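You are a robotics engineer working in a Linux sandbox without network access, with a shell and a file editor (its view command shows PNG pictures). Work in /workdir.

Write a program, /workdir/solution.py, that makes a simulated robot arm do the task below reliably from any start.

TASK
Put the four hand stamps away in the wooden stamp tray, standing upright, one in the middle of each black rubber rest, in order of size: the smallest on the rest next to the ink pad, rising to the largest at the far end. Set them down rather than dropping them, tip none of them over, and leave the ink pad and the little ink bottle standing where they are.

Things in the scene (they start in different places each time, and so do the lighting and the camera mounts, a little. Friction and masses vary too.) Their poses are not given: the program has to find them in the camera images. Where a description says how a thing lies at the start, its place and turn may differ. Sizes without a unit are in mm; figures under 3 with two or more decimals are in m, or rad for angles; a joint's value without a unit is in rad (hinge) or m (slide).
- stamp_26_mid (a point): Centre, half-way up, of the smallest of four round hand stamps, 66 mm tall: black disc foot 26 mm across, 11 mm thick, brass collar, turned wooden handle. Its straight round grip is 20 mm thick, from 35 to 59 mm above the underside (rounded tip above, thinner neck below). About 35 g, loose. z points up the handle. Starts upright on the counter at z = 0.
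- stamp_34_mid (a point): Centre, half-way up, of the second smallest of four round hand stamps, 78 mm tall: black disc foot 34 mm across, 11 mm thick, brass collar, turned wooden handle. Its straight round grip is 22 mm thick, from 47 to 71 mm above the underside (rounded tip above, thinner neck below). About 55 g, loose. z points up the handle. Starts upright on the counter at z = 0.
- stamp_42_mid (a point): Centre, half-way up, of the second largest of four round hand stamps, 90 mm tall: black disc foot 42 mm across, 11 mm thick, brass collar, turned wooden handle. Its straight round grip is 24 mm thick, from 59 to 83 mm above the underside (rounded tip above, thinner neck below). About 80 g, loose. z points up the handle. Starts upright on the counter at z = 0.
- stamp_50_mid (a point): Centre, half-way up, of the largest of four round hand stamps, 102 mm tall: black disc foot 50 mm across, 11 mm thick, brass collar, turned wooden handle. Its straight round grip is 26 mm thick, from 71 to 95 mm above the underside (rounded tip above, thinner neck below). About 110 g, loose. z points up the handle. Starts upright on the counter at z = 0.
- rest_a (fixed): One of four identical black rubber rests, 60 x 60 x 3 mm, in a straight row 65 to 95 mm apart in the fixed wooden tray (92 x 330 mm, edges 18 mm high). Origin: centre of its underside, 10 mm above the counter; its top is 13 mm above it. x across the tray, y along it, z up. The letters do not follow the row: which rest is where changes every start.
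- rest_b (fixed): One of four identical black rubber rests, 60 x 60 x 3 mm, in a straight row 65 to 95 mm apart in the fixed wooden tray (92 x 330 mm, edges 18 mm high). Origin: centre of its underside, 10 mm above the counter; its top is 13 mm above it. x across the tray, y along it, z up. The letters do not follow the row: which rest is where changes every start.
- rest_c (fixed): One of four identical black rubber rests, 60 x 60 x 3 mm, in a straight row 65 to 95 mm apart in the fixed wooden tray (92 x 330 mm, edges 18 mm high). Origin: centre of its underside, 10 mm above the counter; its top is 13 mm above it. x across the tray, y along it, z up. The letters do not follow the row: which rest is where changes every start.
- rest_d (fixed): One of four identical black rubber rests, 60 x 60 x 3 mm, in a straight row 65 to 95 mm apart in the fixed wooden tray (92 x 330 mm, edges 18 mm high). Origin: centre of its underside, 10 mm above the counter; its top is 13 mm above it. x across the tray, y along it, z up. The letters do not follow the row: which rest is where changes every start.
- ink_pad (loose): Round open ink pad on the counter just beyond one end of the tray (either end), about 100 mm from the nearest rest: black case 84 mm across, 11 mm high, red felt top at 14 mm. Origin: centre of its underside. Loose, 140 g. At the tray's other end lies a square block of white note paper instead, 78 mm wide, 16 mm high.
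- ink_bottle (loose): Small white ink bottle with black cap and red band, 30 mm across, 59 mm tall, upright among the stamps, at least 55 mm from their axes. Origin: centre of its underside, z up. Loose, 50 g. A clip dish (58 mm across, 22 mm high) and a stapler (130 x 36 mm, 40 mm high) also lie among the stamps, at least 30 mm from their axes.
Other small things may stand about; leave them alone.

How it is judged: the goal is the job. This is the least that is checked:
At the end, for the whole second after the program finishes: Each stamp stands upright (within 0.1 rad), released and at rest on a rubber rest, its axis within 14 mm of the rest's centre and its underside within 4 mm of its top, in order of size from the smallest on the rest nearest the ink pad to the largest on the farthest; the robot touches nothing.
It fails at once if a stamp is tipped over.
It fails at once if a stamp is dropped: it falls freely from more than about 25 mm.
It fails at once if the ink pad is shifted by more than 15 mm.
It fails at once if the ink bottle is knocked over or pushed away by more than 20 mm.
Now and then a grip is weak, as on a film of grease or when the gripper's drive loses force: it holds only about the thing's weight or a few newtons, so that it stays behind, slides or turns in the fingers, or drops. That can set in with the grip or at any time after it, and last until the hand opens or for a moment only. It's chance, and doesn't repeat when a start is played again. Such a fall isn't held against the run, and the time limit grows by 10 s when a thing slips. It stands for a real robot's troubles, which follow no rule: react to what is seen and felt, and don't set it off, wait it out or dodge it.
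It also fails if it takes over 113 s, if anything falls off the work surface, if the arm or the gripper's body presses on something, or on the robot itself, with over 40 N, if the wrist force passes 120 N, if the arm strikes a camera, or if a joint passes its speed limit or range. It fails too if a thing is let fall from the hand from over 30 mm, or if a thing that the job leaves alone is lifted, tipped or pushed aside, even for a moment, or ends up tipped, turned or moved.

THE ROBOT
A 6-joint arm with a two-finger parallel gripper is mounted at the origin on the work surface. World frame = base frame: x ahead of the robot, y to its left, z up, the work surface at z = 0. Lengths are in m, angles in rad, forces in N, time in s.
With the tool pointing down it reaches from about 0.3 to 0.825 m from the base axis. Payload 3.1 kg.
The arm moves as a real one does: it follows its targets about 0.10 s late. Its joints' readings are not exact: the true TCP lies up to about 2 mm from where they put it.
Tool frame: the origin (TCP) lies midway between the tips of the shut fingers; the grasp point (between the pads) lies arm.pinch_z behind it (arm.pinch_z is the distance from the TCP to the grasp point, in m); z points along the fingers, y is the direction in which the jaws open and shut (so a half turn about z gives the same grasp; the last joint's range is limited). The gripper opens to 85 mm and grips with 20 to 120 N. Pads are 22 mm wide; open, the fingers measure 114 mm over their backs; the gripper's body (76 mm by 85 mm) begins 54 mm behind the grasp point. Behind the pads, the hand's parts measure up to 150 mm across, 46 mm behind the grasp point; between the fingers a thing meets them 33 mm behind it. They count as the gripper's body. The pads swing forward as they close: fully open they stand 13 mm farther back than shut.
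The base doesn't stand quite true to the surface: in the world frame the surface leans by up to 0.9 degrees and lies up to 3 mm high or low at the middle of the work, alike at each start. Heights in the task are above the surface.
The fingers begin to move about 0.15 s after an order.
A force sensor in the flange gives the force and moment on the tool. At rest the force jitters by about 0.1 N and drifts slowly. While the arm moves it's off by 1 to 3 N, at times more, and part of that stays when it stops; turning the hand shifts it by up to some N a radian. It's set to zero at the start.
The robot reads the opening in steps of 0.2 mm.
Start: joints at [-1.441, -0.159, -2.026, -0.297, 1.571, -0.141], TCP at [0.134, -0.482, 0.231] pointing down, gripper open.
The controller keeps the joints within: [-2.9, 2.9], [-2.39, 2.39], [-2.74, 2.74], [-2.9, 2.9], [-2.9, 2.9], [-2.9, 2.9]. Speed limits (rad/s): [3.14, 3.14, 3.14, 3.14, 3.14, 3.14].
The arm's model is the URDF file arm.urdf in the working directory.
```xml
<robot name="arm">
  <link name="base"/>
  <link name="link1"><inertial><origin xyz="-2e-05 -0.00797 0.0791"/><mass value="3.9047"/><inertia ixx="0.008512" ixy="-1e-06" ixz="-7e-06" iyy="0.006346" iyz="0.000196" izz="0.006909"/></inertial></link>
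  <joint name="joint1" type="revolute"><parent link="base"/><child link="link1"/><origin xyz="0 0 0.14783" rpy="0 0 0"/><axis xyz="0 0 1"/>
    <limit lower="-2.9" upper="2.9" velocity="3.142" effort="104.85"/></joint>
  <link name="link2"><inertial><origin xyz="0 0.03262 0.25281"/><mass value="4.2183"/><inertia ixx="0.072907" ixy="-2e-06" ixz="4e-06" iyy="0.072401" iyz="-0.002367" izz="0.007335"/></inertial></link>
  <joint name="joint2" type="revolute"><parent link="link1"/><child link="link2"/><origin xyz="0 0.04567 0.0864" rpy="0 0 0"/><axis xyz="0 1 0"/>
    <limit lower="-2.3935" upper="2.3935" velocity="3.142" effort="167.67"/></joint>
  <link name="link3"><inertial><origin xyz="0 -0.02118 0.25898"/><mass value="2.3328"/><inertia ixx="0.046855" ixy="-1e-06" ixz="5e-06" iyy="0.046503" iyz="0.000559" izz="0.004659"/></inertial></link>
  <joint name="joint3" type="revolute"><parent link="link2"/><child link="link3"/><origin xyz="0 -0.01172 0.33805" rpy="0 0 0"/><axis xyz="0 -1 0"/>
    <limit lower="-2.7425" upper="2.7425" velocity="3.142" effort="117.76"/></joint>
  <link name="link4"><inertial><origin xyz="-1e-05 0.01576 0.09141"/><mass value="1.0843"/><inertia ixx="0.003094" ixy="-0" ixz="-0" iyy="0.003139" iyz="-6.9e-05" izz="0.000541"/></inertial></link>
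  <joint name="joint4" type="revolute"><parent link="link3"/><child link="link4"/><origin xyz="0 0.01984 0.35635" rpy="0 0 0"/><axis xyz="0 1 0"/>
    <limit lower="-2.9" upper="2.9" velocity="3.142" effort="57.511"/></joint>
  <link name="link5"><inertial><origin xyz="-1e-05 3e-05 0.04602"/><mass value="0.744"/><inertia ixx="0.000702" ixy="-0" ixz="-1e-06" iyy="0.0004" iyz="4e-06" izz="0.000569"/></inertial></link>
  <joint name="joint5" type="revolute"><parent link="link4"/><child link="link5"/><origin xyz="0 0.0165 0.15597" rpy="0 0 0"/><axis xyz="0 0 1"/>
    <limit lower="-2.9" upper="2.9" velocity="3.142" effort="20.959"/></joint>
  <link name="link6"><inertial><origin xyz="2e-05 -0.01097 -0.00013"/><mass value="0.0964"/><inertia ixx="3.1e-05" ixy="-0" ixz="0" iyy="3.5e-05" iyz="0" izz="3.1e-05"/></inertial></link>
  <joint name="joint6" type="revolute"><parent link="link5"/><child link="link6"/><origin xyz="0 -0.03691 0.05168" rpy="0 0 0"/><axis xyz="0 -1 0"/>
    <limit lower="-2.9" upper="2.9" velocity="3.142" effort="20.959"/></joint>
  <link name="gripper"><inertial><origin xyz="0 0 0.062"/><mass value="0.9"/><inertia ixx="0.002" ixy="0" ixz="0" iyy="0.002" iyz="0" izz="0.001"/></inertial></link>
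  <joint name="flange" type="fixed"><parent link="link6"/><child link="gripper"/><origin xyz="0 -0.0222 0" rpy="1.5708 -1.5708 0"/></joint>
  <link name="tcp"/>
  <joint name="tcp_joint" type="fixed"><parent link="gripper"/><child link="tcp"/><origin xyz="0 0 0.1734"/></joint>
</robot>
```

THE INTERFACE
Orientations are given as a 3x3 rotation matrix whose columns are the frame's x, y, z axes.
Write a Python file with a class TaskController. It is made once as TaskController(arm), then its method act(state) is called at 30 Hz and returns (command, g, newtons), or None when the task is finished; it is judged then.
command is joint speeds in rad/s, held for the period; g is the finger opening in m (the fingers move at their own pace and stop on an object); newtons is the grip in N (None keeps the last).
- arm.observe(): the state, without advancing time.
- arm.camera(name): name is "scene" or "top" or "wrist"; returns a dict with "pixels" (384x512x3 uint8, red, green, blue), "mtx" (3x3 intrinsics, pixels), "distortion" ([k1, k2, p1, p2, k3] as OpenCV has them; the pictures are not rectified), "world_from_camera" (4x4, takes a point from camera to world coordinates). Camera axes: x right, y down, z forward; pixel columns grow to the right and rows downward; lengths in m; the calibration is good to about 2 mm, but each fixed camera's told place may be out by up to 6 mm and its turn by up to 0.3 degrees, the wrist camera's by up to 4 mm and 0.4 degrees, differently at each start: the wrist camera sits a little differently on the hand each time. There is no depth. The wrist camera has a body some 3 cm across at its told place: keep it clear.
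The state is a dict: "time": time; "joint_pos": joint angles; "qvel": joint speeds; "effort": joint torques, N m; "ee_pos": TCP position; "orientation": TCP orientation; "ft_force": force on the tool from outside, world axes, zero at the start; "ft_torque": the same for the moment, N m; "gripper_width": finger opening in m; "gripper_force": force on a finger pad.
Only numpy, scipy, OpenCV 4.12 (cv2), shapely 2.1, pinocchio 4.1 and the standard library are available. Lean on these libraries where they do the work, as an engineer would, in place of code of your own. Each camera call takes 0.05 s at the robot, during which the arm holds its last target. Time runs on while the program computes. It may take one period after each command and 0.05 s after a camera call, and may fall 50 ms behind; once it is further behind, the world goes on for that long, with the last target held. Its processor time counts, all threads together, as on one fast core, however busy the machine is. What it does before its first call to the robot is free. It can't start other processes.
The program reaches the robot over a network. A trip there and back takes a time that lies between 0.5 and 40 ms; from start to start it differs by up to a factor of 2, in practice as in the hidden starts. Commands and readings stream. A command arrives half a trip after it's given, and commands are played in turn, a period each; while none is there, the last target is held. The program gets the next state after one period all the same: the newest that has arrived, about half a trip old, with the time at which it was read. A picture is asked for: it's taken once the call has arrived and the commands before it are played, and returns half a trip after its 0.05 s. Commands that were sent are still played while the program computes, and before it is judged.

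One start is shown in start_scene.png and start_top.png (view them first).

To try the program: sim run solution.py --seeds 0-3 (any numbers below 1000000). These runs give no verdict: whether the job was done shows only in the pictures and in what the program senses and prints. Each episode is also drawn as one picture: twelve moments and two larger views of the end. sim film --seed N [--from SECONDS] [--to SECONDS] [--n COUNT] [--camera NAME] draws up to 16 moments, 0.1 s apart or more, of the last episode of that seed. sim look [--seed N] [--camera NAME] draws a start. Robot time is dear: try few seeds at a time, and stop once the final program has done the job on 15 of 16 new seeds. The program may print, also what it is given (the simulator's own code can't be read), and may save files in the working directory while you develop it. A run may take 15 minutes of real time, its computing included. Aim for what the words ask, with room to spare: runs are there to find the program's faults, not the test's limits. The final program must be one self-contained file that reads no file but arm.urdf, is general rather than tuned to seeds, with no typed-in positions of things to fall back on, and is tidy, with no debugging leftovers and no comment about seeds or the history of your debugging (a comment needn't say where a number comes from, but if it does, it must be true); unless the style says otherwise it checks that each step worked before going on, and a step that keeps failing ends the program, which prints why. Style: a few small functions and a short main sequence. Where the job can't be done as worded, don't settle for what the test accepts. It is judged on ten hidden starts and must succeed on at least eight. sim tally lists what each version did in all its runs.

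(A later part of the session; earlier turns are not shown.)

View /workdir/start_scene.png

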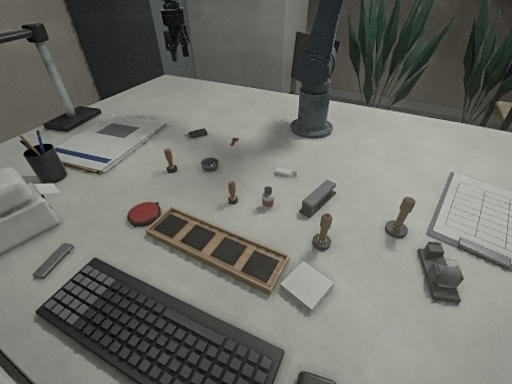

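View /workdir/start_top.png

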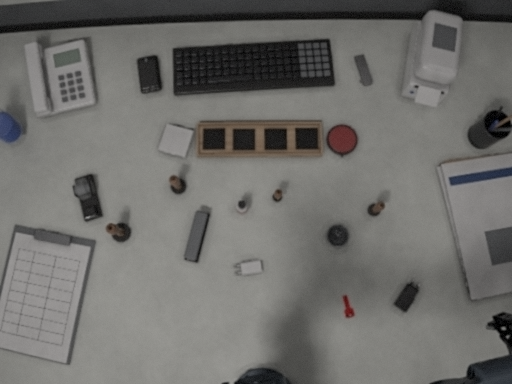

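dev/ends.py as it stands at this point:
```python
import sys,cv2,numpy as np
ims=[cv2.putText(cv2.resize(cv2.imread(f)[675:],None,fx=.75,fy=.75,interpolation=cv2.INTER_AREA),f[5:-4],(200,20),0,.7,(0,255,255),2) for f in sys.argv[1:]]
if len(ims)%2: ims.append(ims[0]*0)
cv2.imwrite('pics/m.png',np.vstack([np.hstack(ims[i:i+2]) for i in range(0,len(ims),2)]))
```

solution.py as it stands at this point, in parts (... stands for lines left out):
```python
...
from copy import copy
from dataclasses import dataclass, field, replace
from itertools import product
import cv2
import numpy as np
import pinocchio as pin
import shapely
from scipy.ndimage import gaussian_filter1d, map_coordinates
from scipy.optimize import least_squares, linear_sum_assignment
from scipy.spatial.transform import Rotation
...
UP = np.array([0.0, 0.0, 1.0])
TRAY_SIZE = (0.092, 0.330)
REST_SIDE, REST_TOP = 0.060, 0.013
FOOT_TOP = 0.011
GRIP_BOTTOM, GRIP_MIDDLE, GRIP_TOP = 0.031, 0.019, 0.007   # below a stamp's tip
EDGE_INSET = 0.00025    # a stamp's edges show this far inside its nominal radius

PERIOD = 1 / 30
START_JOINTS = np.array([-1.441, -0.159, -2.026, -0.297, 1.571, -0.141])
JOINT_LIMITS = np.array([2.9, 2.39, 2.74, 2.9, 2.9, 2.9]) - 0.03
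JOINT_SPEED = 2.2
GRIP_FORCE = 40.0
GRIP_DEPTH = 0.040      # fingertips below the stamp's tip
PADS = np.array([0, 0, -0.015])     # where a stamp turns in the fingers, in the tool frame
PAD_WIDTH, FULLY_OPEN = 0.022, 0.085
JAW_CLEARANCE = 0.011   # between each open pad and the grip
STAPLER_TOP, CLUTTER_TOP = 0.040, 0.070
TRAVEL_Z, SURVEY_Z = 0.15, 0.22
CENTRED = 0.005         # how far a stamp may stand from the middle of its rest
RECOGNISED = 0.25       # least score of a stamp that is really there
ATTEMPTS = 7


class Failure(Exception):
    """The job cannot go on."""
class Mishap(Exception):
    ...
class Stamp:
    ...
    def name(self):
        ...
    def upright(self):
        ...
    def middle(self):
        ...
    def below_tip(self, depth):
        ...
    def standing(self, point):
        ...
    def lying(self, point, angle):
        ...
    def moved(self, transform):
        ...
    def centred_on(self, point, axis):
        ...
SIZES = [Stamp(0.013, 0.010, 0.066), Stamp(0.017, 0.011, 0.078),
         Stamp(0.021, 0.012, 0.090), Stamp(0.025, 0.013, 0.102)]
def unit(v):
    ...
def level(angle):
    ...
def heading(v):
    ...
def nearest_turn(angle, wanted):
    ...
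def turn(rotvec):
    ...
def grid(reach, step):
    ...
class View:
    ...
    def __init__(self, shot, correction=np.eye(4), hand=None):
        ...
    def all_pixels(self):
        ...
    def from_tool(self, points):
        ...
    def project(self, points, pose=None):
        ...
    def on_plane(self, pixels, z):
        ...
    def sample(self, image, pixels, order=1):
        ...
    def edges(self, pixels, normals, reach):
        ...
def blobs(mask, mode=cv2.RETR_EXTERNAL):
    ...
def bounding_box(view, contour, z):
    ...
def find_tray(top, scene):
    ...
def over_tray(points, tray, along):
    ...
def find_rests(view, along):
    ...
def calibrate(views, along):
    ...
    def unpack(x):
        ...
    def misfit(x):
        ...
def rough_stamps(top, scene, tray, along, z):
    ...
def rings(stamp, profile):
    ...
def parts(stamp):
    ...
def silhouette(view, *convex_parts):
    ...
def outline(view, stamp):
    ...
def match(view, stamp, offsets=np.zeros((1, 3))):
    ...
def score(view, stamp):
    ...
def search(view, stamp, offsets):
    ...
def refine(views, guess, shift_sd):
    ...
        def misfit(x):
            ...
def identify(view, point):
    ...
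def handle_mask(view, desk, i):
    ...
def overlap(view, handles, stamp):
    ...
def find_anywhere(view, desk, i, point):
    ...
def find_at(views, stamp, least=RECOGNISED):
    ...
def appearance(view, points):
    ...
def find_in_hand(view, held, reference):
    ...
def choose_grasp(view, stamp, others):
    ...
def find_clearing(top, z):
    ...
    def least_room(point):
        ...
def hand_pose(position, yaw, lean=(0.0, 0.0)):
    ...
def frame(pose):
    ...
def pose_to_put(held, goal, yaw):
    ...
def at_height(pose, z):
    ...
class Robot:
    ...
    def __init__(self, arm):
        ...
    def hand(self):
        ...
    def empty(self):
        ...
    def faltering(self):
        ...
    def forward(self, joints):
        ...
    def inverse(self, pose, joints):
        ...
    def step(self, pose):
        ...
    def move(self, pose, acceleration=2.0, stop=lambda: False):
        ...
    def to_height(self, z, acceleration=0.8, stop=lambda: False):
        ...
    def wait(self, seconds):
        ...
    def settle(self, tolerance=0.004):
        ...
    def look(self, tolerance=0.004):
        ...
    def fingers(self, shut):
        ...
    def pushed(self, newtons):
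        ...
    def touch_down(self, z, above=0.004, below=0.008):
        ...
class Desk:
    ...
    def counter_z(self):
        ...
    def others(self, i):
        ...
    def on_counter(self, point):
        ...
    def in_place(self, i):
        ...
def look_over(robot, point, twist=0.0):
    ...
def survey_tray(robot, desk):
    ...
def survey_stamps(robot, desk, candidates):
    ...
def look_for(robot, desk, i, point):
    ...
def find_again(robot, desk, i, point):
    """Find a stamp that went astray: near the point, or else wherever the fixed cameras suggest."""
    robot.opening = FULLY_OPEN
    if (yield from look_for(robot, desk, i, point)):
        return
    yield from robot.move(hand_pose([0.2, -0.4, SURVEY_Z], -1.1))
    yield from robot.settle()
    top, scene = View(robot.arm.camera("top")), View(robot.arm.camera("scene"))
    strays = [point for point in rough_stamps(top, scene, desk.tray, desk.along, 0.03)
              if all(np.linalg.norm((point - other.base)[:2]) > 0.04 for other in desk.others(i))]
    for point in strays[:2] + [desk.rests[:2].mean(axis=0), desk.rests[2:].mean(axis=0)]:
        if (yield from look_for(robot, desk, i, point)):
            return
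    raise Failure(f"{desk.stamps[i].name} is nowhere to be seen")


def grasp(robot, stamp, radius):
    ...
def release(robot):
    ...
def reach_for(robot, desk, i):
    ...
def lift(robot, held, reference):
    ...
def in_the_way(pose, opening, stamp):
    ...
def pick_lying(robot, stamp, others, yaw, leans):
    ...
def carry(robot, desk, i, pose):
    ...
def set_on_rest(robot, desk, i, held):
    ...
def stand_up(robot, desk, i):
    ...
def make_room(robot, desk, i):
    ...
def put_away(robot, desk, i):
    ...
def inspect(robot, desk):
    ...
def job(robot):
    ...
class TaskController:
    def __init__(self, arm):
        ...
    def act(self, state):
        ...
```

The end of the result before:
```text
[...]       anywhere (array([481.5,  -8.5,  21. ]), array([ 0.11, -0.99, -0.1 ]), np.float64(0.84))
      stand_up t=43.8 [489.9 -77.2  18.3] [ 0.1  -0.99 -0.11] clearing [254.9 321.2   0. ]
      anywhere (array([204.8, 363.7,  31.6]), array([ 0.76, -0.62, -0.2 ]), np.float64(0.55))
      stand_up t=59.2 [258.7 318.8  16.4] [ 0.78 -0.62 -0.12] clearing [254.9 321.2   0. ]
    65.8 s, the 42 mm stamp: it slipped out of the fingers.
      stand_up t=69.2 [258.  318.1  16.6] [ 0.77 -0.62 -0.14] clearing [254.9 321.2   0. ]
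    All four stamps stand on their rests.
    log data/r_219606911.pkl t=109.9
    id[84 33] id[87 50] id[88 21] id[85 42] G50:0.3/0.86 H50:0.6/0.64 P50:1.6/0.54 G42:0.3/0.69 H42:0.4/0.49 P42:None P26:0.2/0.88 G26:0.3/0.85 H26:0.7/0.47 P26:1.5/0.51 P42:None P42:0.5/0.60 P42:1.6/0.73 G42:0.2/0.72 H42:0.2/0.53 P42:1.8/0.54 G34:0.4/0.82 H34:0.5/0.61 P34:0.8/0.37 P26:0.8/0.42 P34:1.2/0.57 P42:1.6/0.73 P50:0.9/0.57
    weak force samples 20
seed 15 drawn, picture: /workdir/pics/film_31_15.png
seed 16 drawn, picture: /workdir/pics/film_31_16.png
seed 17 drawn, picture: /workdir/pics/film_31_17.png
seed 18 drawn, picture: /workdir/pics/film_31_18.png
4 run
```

```bash
cd /workdir; python - <<'E'
import glob,pickle
from solution import *
R=[];seen=set()
for f in sorted(glob.glob('data/r_*')):
    sh,tr,C=pickle.load(open(f,'rb'));top,sc=View(sh[0][1]),View(sh[1][1]);c,al=find_tray(top,sc)
    k=tuple((sh[0][1]['world_from_camera'][:3,3]*1e3).round())
    if k in seen: continue
    seen.add(k);rs=rough_stamps(top,sc,c,al,.06);R+=[np.hypot(*p[:2]) for p in rs[:4]]
    d=min(np.linalg.norm(a-b) for i,a in enumerate(rs) for b in rs[:i])
    rests=calibrate([View(s[1]) for s in sh[2:5]],al)[1]
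    print(len(rs),'%.3f'%d,[len(find_rests(View(s[1]),al)) for s in sh[2:5]],(np.linalg.norm(np.diff(rests,axis=0),axis=1)*1e3).round(),(C[:3,3]*1e3).round(1))
print(np.sort(R)[:8].round(3),max(R))
E
awk 'length>120{print FILENAME": "FNR}' solution.py; python -m pyflakes solution.py 2>&1|head; wc -l solution.py; sed -n '/^def refine/,/^    def move(/p' solution.py
```

```text
4 0.114 [3, 4, 3] [87. 69. 80.] [0. 0. 0.]
4 0.098 [3, 4, 3] [75. 89. 76.] [ 2.7 -1.1  0.1]
4 0.148 [3, 4, 3] [80. 80. 79.] [-0.7 -2.  -0.2]
4 0.181 [3, 4, 3] [76. 86. 81.] [0.9 0.2 0.1]
4 0.081 [3, 4, 3] [75. 91. 72.] [-0.1 -0.4 -0.1]
4 0.095 [3, 4, 3] [75. 80. 88.] [-0.4  3.   0.2]
4 0.148 [3, 4, 3] [82. 83. 81.] [0.5 1.  0.1]
4 0.194 [3, 4, 3] [76. 80. 85.] [ 0.9 -0.4 -0. ]
4 0.128 [3, 4, 3] [79. 85. 75.] [-0.9  0.7  0.1]
4 0.095 [3, 4, 3] [86. 77. 81.] [ 1.1 -0.4 -0.2]
4 0.099 [3, 4, 3] [89. 73. 89.] [1.3 0.5 0.2]
4 0.165 [3, 4, 3] [81. 74. 77.] [-1.9  0.1 -0. ]
4 0.113 [3, 4, 3] [89. 77. 80.] [ 2.4 -0.9 -0. ]
4 0.175 [3, 4, 3] [82. 76. 76.] [-1.7 -1.8 -0.2]
4 0.086 [3, 4, 3] [80. 82. 80.] [-0.  -1.  -0.1]
4 0.188 [3, 4, 3] [77. 93. 77.] [0.5 1.7 0.2]
4 0.175 [3, 4, 3] [72. 80. 91.] [ 4.1 -0.3  0.1]
4 0.141 [3, 4, 3] [74. 79. 91.] [ 0.8 -2.2 -0.1]
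4 0.126 [3, 4, 3] [78. 90. 75.] [-0.1 -2.  -0.1]
[0.419 0.42  0.422 0.423 0.426 0.428 0.429 0.429] 0.6428333724938197
919 solution.py
def refine(views, guess, shift_sd):
    """Fit the stamp's pose to the edges; shift_sd says how far the guess may be out."""
    pivot = guess.middle
    deviation = np.r_[np.broadcast_to(shift_sd, 3), np.full(3, 0.001 if guess.upright else 0.1)]
    x, stamp = np.zeros(6), guess
    for reach in (5, 3, 2):
        targets = []
        for view in views:
            points, normals, _ = outline(view, stamp)
            pixels = view.project(points)
            shift, contrast = view.edges(pixels, normals, reach)
            local = (points - pivot - x[:3]) @ turn(x[3:])
            targets.append((view, local, pixels + shift[:, None] * normals,
                            normals * np.minimum(contrast / 0.05, 1)[:, None]))

        def misfit(x):
            errors = [np.sum((view.project(local @ turn(x[3:]).T + pivot + x[:3]) - seen) * normals, axis=1)
                      for view, local, seen, normals in targets]
            return np.r_[np.arcsinh(np.concatenate(errors) / 0.5) / 3, x / deviation]

        x = least_squares(misfit, x, x_scale=deviation, max_nfev=8).x
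        stamp = guess.centred_on(pivot + x[:3], turn(x[3:]) @ guess.axis)
    return stamp


def identify(view, point):
    """Each size of stamp fitted upright near the point, and their scores."""
    fits = [search(view, size.standing(point), grid(0.026, 0.0015)) for size in SIZES]
    fits = [refine([view], stamp, (0.005, 0.005, 0.003)) for stamp in fits]
    return fits, [score(view, stamp) for stamp in fits]


def handle_mask(view, desk, i):
    """Wooden pixels that belong neither to the tray, as it looked empty, nor to a stamp other than i."""
    points = view.on_plane(view.all_pixels(), desk.counter_z + REST_TOP)
    empty = desk.empty_tray
    before = empty.sample(cv2.dilate(empty.redness, np.ones((3, 3))), empty.project(points), order=0)
    before = (before * over_tray(points, desk.tray, desk.along)).reshape(view.light.shape)
    others = silhouette(view, *[part for other in desk.others(i) for part in parts(other)[:2]])
    return view.wood & (view.redness > before + 0.04) & (cv2.dilate(others, np.ones((9, 9))) == 0)


def overlap(view, handles, stamp):
    """Intersection over union of the stamp's handle and the handle pixels about it."""
    model = silhouette(view, *parts(stamp)[:2])
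    seen = handles & (cv2.dilate(model, np.ones((25, 25), np.uint8)) > 0)
    return np.sum(seen & (model > 0)) / max(np.sum(seen | (model > 0)), 1)


def find_anywhere(view, desk, i, point):
    """Stamp i, standing or lying anywhere in the picture around the point, or None."""
    stamp, point, handles = desk.stamps[i], desk.on_counter(point), handle_mask(view, desk, i)
    masked = copy(view)
    masked.warmth = 0.5 * handles
    offsets = grid(0.18, 0.003)
    offsets[:, 2] = REST_TOP * over_tray(point + offsets, desk.tray, desk.along)
    depths = np.linspace(0.005, stamp.height - 0.025, 8)[:, None]
    found = []
    for guess in [stamp.standing(point)] + [stamp.lying(point, angle) for angle in np.radians(range(0, 360, 10))]:
        near = offsets[view.sample(handles, view.project(guess.middle + offsets), 0) > 0]
        near = near[view.sample(handles, view.project(guess.below_tip(depths) + near[:, None]), 0).mean(axis=1) > 0.7]
        if len(near):
            guess = search(masked, search(masked, guess, near), grid(0.003, 0.001))
            found.append((match(masked, guess)[0] * overlap(view, handles, guess), guess))
    fits = [refine([view], guess, 0.005) for _, guess in sorted(found, key=lambda item: -item[0])[:5]]
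    rated = [(score(view, fit), overlap(view, handles, fit), fit) for fit in fits]
    rated = [(edges * area ** 2, fit) for edges, area, fit in rated if edges > RECOGNISED and area > 0.5]
    return max(rated, key=lambda item: item[0])[1] if rated else None


def find_at(views, stamp, least=RECOGNISED):
    """The stamp measured again where it should be, or None if it is not there."""
    fit = refine(views, stamp, (0.004, 0.004, 0.002))
    return fit if score(views[-1], fit) > least else None


def appearance(view, points):
    """Brightness and colour at the points, scaled so that a dot product is a correlation."""
    pixels = view.project(points)
    values = [view.sample(image, pixels) for image in (view.light, view.warmth * view.light)]
    return unit(np.concatenate([value - value.mean(axis=-1, keepdims=True) for value in values], axis=-1))


def find_in_hand(view, held, reference):
    """The held stamp's pose in the tool frame, changed only if it has clearly slid or turned.

    Its tip and its collar are compared with the picture taken just before the fingers shut.
    """
    disc = grid(1, 0.125)
    disc = disc[np.linalg.norm(disc, axis=1) <= 1]
    patches = [held.below_tip(0.001) + 0.7 * held.grip * disc,
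               held.base + (FOOT_TOP + 0.002) * held.axis + [0.7 * held.grip, 0, 0] + 0.005 * disc]
    slide, angle, aside = (a.ravel() for a in np.meshgrid(
        np.arange(-0.004, 0.036, 0.001), np.arange(-0.4, 0.41, 0.025), (-0.001, 0, 0.001)))
    swing = turn(np.outer(angle, [0, 1, 0]))
    shift = PADS + swing @ -PADS + slide[:, None] * swing[:, :, 2] + np.outer(aside, [0, 1, 0])
    likeness = sum(appearance(view, view.from_tool(patch @ swing.transpose(0, 2, 1) + shift[:, None]))
                   @ appearance(reference, reference.from_tool(patch)) for patch in patches) / 2
    best = np.argmax(likeness)
    unmoved = likeness[(np.abs(slide) < 0.0025) & (np.abs(angle) < 0.04)].max()
    if likeness[best] < max(unmoved + 0.15, 0.6):
        return held
    return held.moved(pin.SE3(swing[best], shift[best] * [1, 0, 1]))


def choose_grasp(view, stamp, others):
    """Hand yaw and grip depth that keep the fingers off whatever stands beside the stamp."""
    around = view.project(stamp.base + grid(0.09, 0.006))
    counter = np.median(view.sample(view.light, around))
    clutter = (np.abs(view.light / counter - 1) > 0.15) | (np.abs(view.warmth) > 0.15)
    own = rings(stamp, [(0, stamp.foot + 0.003), (stamp.height, stamp.grip + 0.003)])
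    clutter = (clutter & (silhouette(view, own) == 0)).astype(np.float32)
    nearness = cv2.GaussianBlur(clutter, (0, 0), 8)
    x, y = np.meshgrid(np.linspace(-0.016, 0.016, 9), stamp.grip + JAW_CLEARANCE + np.linspace(0, 0.024, 7))
    fingers = np.array([(a, side * b, z) for a, b in zip(x.ravel(), y.ravel()) for side in (-1, 1)
                        for z in (0.02, STAPLER_TOP)])
    options = []
    for twist in np.radians(np.arange(-90, 91, 10)):
        yaw = heading(stamp.base) + twist
        pixels = view.project(stamp.base + fingers @ turn(yaw * UP).T)
        neighbours = np.abs([(other.base - stamp.base) @ turn(yaw * UP) for other in others])
        crowded = np.sum((neighbours[:, 0] < 0.045) & (neighbours[:, 1] < 0.085))
        cost = view.sample(nearness, pixels).mean() + 0.1 * crowded + 0.003 * abs(twist)
        options.append((cost, yaw, view.sample(clutter, pixels).mean() < 0.02))
    _, yaw, clear = min(options)
    return yaw, GRIP_DEPTH if clear else min(GRIP_DEPTH, stamp.height - STAPLER_TOP - 0.004)


def find_clearing(top, z):
    """The point of the counter with most room to lean the hand to the left and right of it."""
    light = cv2.GaussianBlur(top.light, (0, 0), 1)
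    plain = np.hypot(*np.gradient(light)) + np.hypot(*np.gradient(top.warmth * light)) < 0.025
    room = cv2.distanceTransform(plain.astype(np.uint8), cv2.DIST_L2, 5) * top.pose[2, 3] / top.mtx[0, 0]

    def least_room(point):
        aside = np.linspace(-0.16, 0.16, 9)
        line = point + np.outer(aside, level(heading(point) + np.pi / 2))
        return np.min(top.sample(room, top.project(line)) + 0.2 * np.abs(aside))

    return max((radius * level(angle) + z * UP for radius in np.arange(0.41, 0.62, 0.02)
                for angle in np.arange(-0.9, 0.91, 0.05)), key=least_room)


# ---------------------------------------------------------------- the robot

def hand_pose(position, yaw, lean=(0.0, 0.0)):
    """TCP position, heading of the tool's x axis, and a level rotation vector that leans the hand."""
    return np.r_[position, yaw, lean[:2]]


def frame(pose):
    return pin.SE3(turn(np.r_[pose[4:], 0]) @ turn(pose[3] * UP) @ np.diag([1.0, -1.0, -1.0]), pose[:3])


def pose_to_put(held, goal, yaw):
    """The hand pose that brings a stamp, given in the tool frame, into the goal's pose."""
    axis = frame(hand_pose(np.zeros(3), yaw)).rotation @ held.axis
    lean = Rotation.align_vectors([goal.axis], [axis])[0].as_rotvec()
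    return hand_pose(goal.base - frame(hand_pose(np.zeros(3), yaw, lean)).act(held.base), yaw, lean)


def at_height(pose, z):
    return np.r_[pose[:2], z, pose[3:]]


class Robot:
    """Motions are generators that yield joint speeds, one set per period."""

    def __init__(self, arm):
        self.arm = arm
        self.model = pin.buildModelFromUrdf("arm.urdf")
        self.data = self.model.createData()
        self.tcp = self.model.getFrameId("tcp")
        self.state = None
        self.joints = START_JOINTS.copy()
        start = self.forward(self.joints)
        self.pose = hand_pose(start.translation, heading(start.rotation[:, 0]))
        self.opening, self.shut = FULLY_OPEN, False
        self.camera_correction = np.eye(4)
        self.camera_mount = None

    @property
    def hand(self):
        return pin.SE3(np.asarray(self.state["orientation"]), np.asarray(self.state["ee_pos"]))

    def empty(self):
        return self.state["gripper_width"] < 0.008

    def faltering(self):
        return self.empty() or self.state["gripper_force"] < GRIP_FORCE / 4

    def forward(self, joints):
        pin.framesForwardKinematics(self.model, self.data, joints)
        return self.data.oMf[self.tcp].copy()

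    def inverse(self, pose, joints):
        """The joints for the pose that lie next to the given ones."""
        goal = frame(pose)
        for _ in range(20):
            error = pin.log6(self.forward(joints).actInv(goal)).vector
            if np.abs(error).max() < 1e-5 and np.all(np.abs(joints) < JOINT_LIMITS):
                return joints
            jacobian = pin.computeFrameJacobian(self.model, self.data, joints, self.tcp)
            joints = joints + np.linalg.solve(jacobian.T @ jacobian + 1e-5 * np.eye(6), jacobian.T @ error)
        raise Failure(f"the hand cannot reach {pose[:3].round(3)}")

    def step(self, pose):
        before = self.joints
        self.pose, self.joints = pose, self.inverse(pose, before)
        yield (self.joints - before) / PERIOD

    def move(self, pose, acceleration=2.0, stop=lambda: False):
```

```bash
cd /workdir; python - <<'E'
s=open('solution.py').read()
s=s.replace("hand_pose([0.2, -0.4, SURVEY_Z], -1.1)","hand_pose(PARKED, heading(PARKED))")
s=s.replace("CENTRED =","PARKED = np.array([0.25, -0.44, 0.24])     # the hand here leaves the fixed cameras' view free\nCENTRED =")
s=s.replace("JOINT_SPEED = 2.2\n","JOINT_SPEED = 2.2\n\n").replace("TRAVEL_Z, SURVEY_Z = 0.15, 0.22\n","TRAVEL_Z, SURVEY_Z = 0.15, 0.22     # heights of the TCP\n").replace("CENTRED =","\nCENTRED =",1)
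open('solution.py','w').write(s)
E
sed -n 18,52p solution.py; sim run solution.py --seeds 100-107 | grep -v printed: | sed 's/peaks (forces.*limit)//'
```

```text

cv2.setNumThreads(1)

UP = np.array([0.0, 0.0, 1.0])
TRAY_SIZE = (0.092, 0.330)
REST_SIDE, REST_TOP = 0.060, 0.013
FOOT_TOP = 0.011
GRIP_BOTTOM, GRIP_MIDDLE, GRIP_TOP = 0.031, 0.019, 0.007   # below a stamp's tip
EDGE_INSET = 0.00025    # a stamp's edges show this far inside its nominal radius

PERIOD = 1 / 30
START_JOINTS = np.array([-1.441, -0.159, -2.026, -0.297, 1.571, -0.141])
JOINT_LIMITS = np.array([2.9, 2.39, 2.74, 2.9, 2.9, 2.9]) - 0.03
JOINT_SPEED = 2.2

GRIP_FORCE = 40.0
GRIP_DEPTH = 0.040      # fingertips below the stamp's tip
PADS = np.array([0, 0, -0.015])     # where a stamp turns in the fingers, in the tool frame
PAD_WIDTH, FULLY_OPEN = 0.022, 0.085
JAW_CLEARANCE = 0.011   # between each open pad and the grip
STAPLER_TOP, CLUTTER_TOP = 0.040, 0.070
TRAVEL_Z, SURVEY_Z = 0.15, 0.22     # heights of the TCP
PARKED = np.array([0.25, -0.44, 0.24])     # the hand here leaves the fixed cameras' view free

CENTRED = 0.005         # how far a stamp may stand from the middle of its rest
RECOGNISED = 0.25       # least score of a stamp that is really there
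ATTEMPTS = 7


class Failure(Exception):
    """The job cannot go on."""


class Mishap(Exception):
    """A step went wrong; the stamp has to be looked for and taken again."""
seed 100: ran (66.63 s, 1.32 s of it while the program computed)
  : {'wrist_N': 4.64, 'joint_speed': 0.69}
    37.8 s, the 34 mm stamp: the grip gave way in the lift.
    All four stamps stand on their rests.
seed 101: ran (57.93 s, 1.26 s of it while the program computed)
  : {'wrist_N': 9.57, 'joint_speed': 0.69}
    All four stamps stand on their rests.
seed 102: ran (72.19 s, 1.31 s of it while the program computed)
  : {'wrist_N': 8.13, 'joint_speed': 0.69}
    41.5 s, the 34 mm stamp: the grip gave way in the lift.
    All four stamps stand on their rests.
seed 103: ran (59.15 s, 1.19 s of it while the program computed)
  : {'wrist_N': 6.73, 'joint_speed': 0.68}
    All four stamps stand on their rests.
seed 104: ran (73.56 s, 1.31 s of it while the program computed)
  : {'wrist_N': 8.97, 'joint_speed': 0.69}
    15.1 s, the 50 mm stamp: the grip gave way in the lift.
    22.6 s, the 50 mm stamp: the grip gave way in the lift.
    All four stamps stand on their rests.
seed 105: ran (59.71 s, 1.21 s of it while the program computed)
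  : {'wrist_N': 11.8, 'joint_speed': 0.69}
    All four stamps stand on their rests.
seed 106: ran (60.84 s, 1.22 s of it while the program computed)
  : {'wrist_N': 9.11, 'joint_speed': 0.69}
    All four stamps stand on their rests.
seed 107: ran (61.74 s, 1.07 s of it while the program computed)
  : {'wrist_N': 7.8, 'joint_speed': 0.7}
    All four stamps stand on their rests.
seed 100 drawn, picture: /workdir/pics/film_39_100.png
seed 101 drawn, picture: /workdir/pics/film_39_101.png
seed 102 drawn, picture: /workdir/pics/film_39_102.png
seed 103 drawn, picture: /workdir/pics/film_39_103.png
seed 104 drawn, picture: /workdir/pics/film_39_104.png
seed 105 drawn, picture: /workdir/pics/film_39_105.png
seed 106 drawn, picture: /workdir/pics/film_39_106.png
seed 107 drawn, picture: /workdir/pics/film_39_107.png
8 run
```

```bash
cd /workdir; python dev/ends.py pics/film_39_*.png; cp pics/m.png pics/m0.png; sim run solution.py --seeds 108-115 | grep -v printed: | sed 's/peaks (forces.*limit)//'; python dev/ends.py pics/film_*_10[89].png pics/film_*_11[0-5].png
```

View /workdir/pics/m0.png

View /workdir/pics/m.png

```text
seed 108: ran (64.32 s, 1.13 s of it while the program computed)
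  : {'wrist_N': 5.46, 'joint_speed': 0.69}
    All four stamps stand on their rests.
seed 109: ran (57.47 s, 1.39 s of it while the program computed)
  : {'wrist_N': 8.01, 'joint_speed': 0.69}
    All four stamps stand on their rests.
seed 110: ran (60.24 s, 1.26 s of it while the program computed)
  : {'wrist_N': 8.36, 'joint_speed': 0.69}
    All four stamps stand on their rests.
seed 111: ran (67.09 s, 1.2 s of it while the program computed)
  : {'wrist_N': 11.97, 'joint_speed': 0.68}
    15.8 s, the 50 mm stamp: the grip gave way in the lift.
    All four stamps stand on their rests.
seed 112: ran (84.21 s, 1.62 s of it while the program computed)
  : {'wrist_N': 15.74, 'joint_speed': 0.68}
    21.8 s, the 50 mm stamp: it is not to be seen on its rest.
    42.4 s, the 42 mm stamp: the grip gave way in the lift.
    All four stamps stand on their rests.
seed 113: ran (60.38 s, 1.36 s of it while the program computed)
  : {'wrist_N': 8.06, 'joint_speed': 0.69}
    All four stamps stand on their rests.
seed 114: ran (68.75 s, 1.32 s of it while the program computed)
  : {'wrist_N': 9.53, 'joint_speed': 0.69}
    27.0 s, the 42 mm stamp: the grip gave way in the lift.
    All four stamps stand on their rests.
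seed 115: ran (61.05 s, 1.38 s of it while the program computed)
  : {'wrist_N': 9.93, 'joint_speed': 0.68}
    All four stamps stand on their rests.
seed 108 drawn, picture: /workdir/pics/film_47_108.png
seed 109 drawn, picture: /workdir/pics/film_47_109.png
seed 110 drawn, picture: /workdir/pics/film_47_110.png
seed 111 drawn, picture: /workdir/pics/film_47_111.png
seed 112 drawn, picture: /workdir/pics/film_47_112.png
seed 113 drawn, picture: /workdir/pics/film_47_113.png
seed 114 drawn, picture: /workdir/pics/film_47_114.png
seed 115 drawn, picture: /workdir/pics/film_47_115.png
8 run
```

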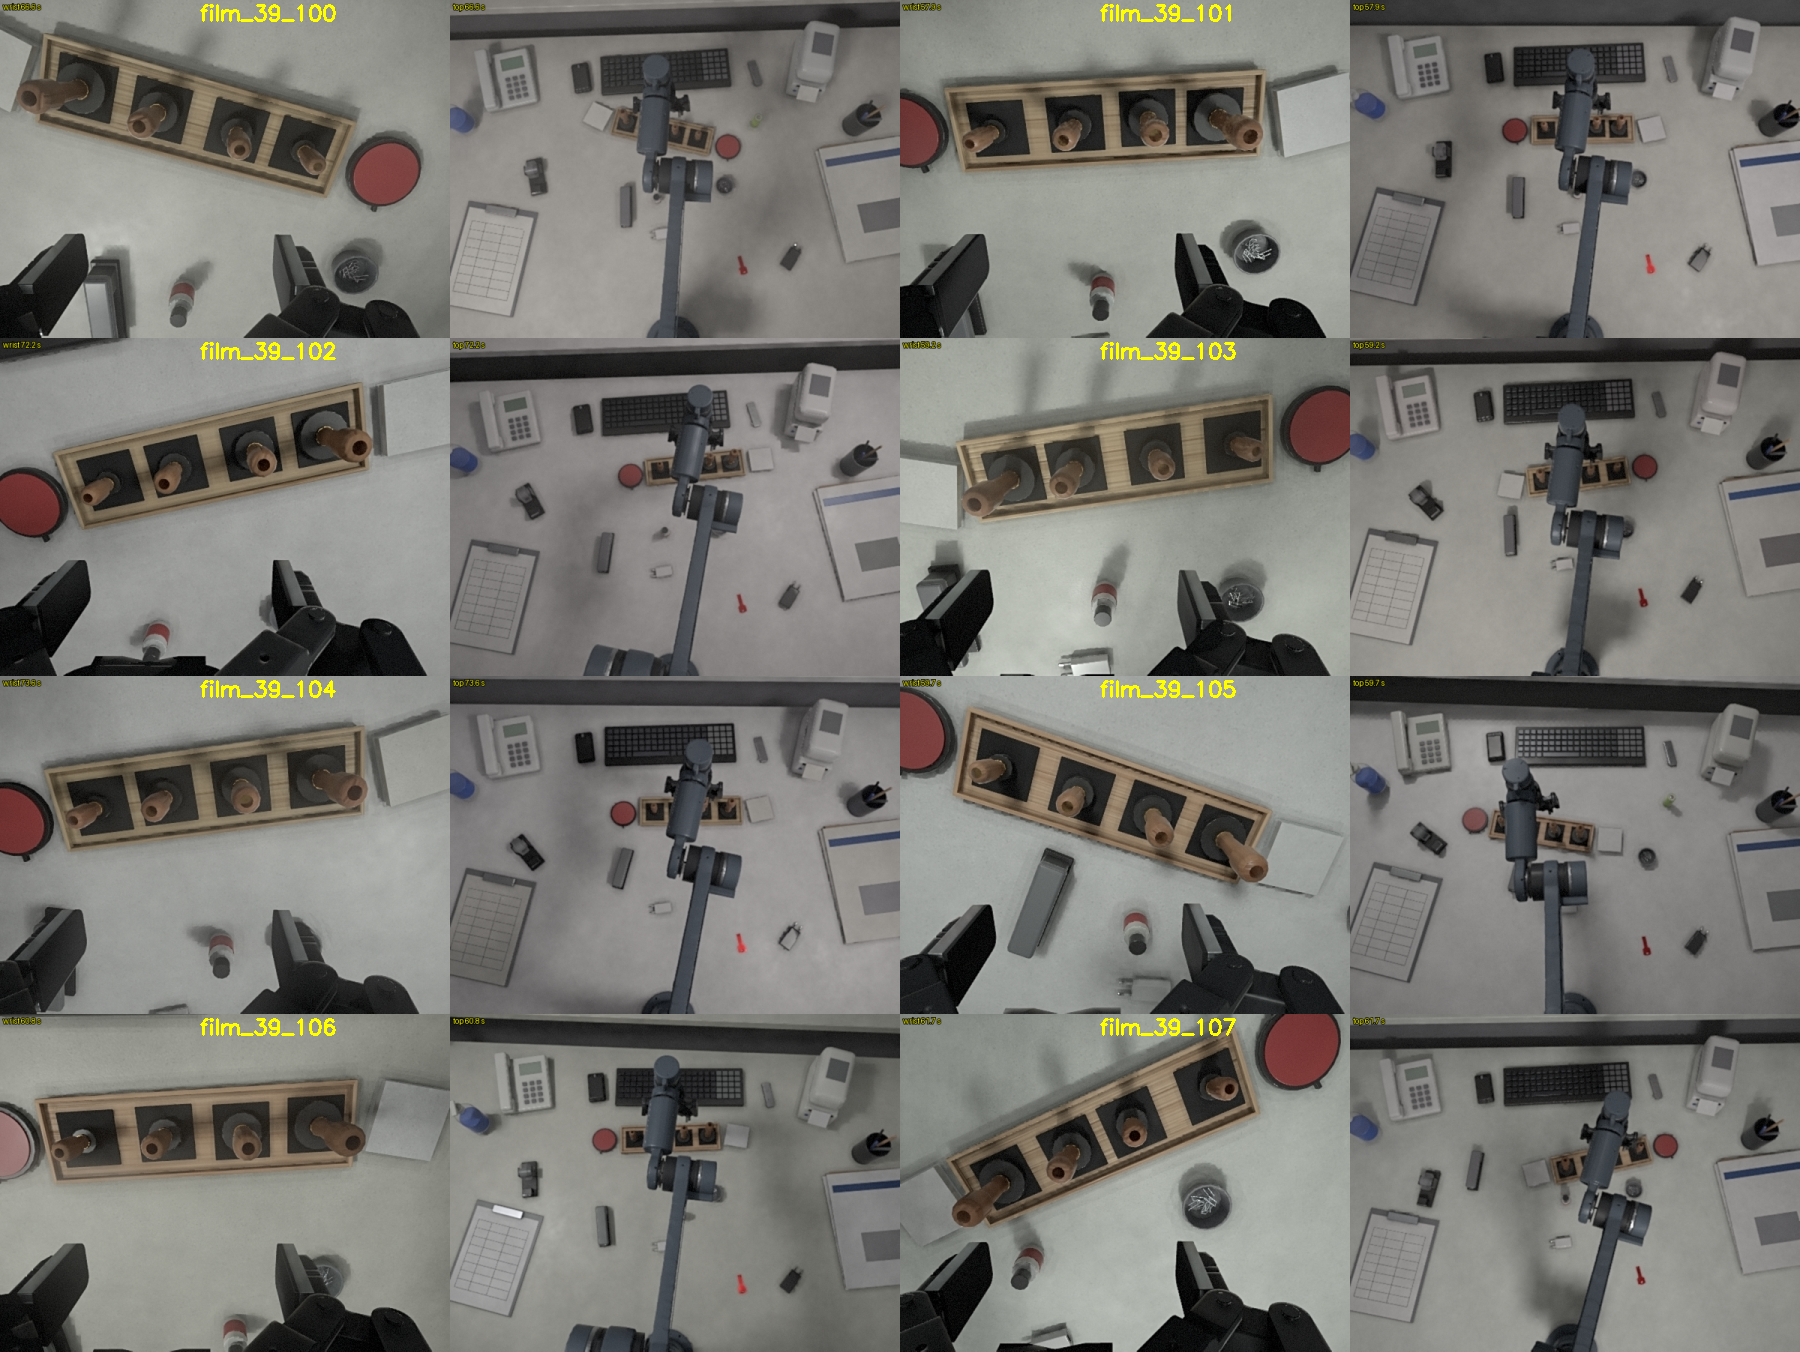

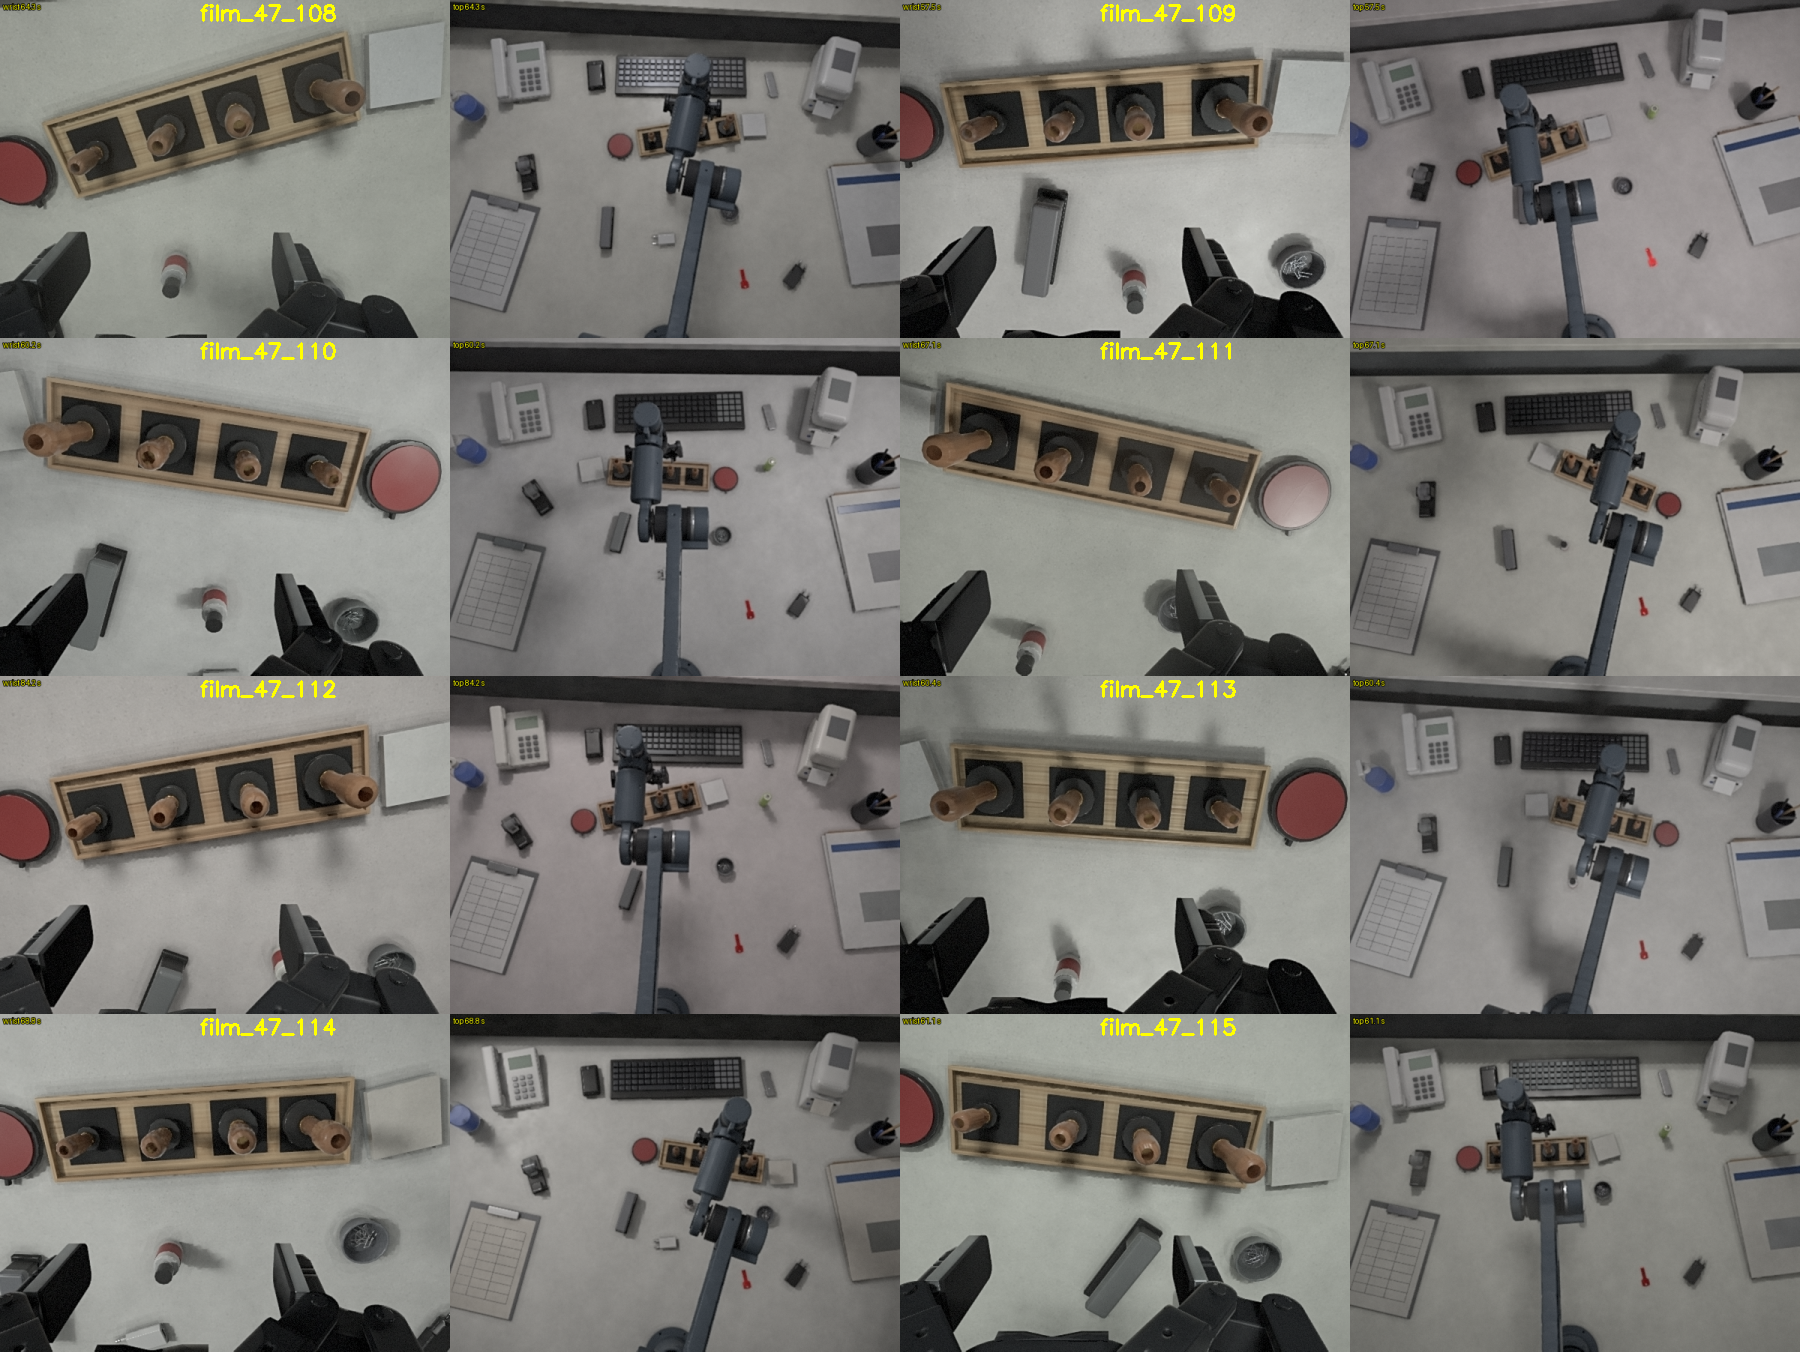

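```bash
cd /workdir; sim film --seed 112 --from 15 --to 30 --n 16 --camera wrist; sim tally
```

```text
picture: /workdir/pics/part_3_112.png
version 1, dev/cap0.py: 2 runs, on seeds 0-1; peak wrist force 0 N, highest fall 0 mm, largest shift of a thing to be left alone 0 mm
version 2, dev/base.py: 2 runs, on seeds 2-3; peak wrist force 4 N, highest fall 0 mm, largest shift of a thing to be left alone 0 mm
version 3, dev/run.py: 2 runs, on seeds 0-1; peak wrist force 13 N, highest fall 0 mm, largest shift of a thing to be left alone 0 mm
version 4, dev/run.py: 4 runs, on seeds 0-3; peak wrist force 11 N, highest fall 0 mm, largest shift of a thing to be left alone 0 mm
version 5, dev/run.py: 3 runs, on seeds 4-6; peak wrist force 25 N, highest fall 125 mm, largest shift of a thing to be left alone 4 mm
version 6, dev/run.py: 6 runs, on seeds 4-9; peak wrist force 12 N, highest fall 0 mm, largest shift of a thing to be left alone 0 mm
version 7, dev/run.py: 4 runs, on seeds 10-13; peak wrist force 49 N, highest fall 122 mm, largest shift of a thing to be left alone 0 mm
version 8, dev/run.py: 4 runs, on seeds 11-14; peak wrist force 31 N, highest fall 109 mm, largest shift of a thing to be left alone 0 mm
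version 9, dev/run.py: 4 runs, on seeds 15-18; peak wrist force 24 N, highest fall 133 mm, largest shift of a thing to be left alone 0 mm
version 10, solution.py as it stands: 16 runs, on seeds 100-115; peak wrist force 16 N, highest fall 0 mm, largest shift of a thing to be left alone 0 mm
```

View /workdir/pics/part_3_112.png

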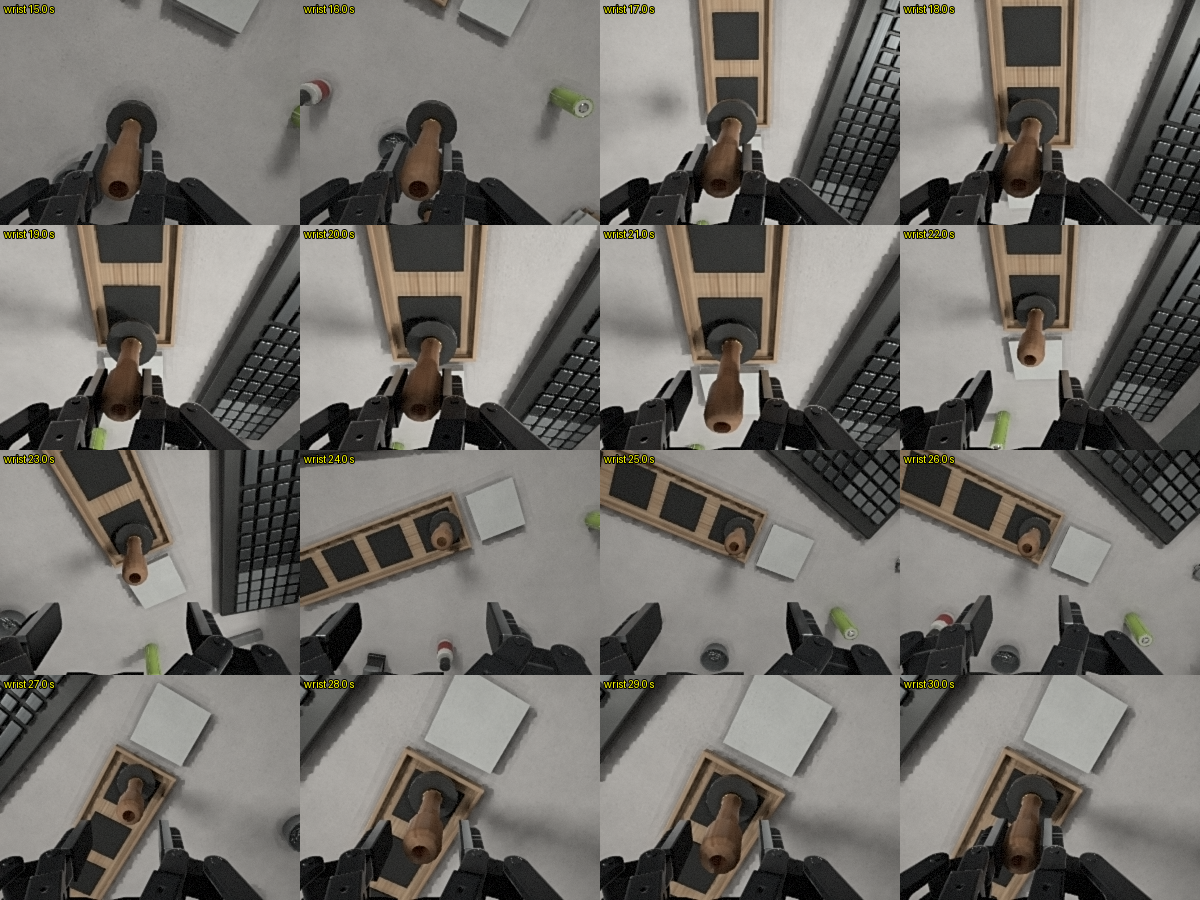

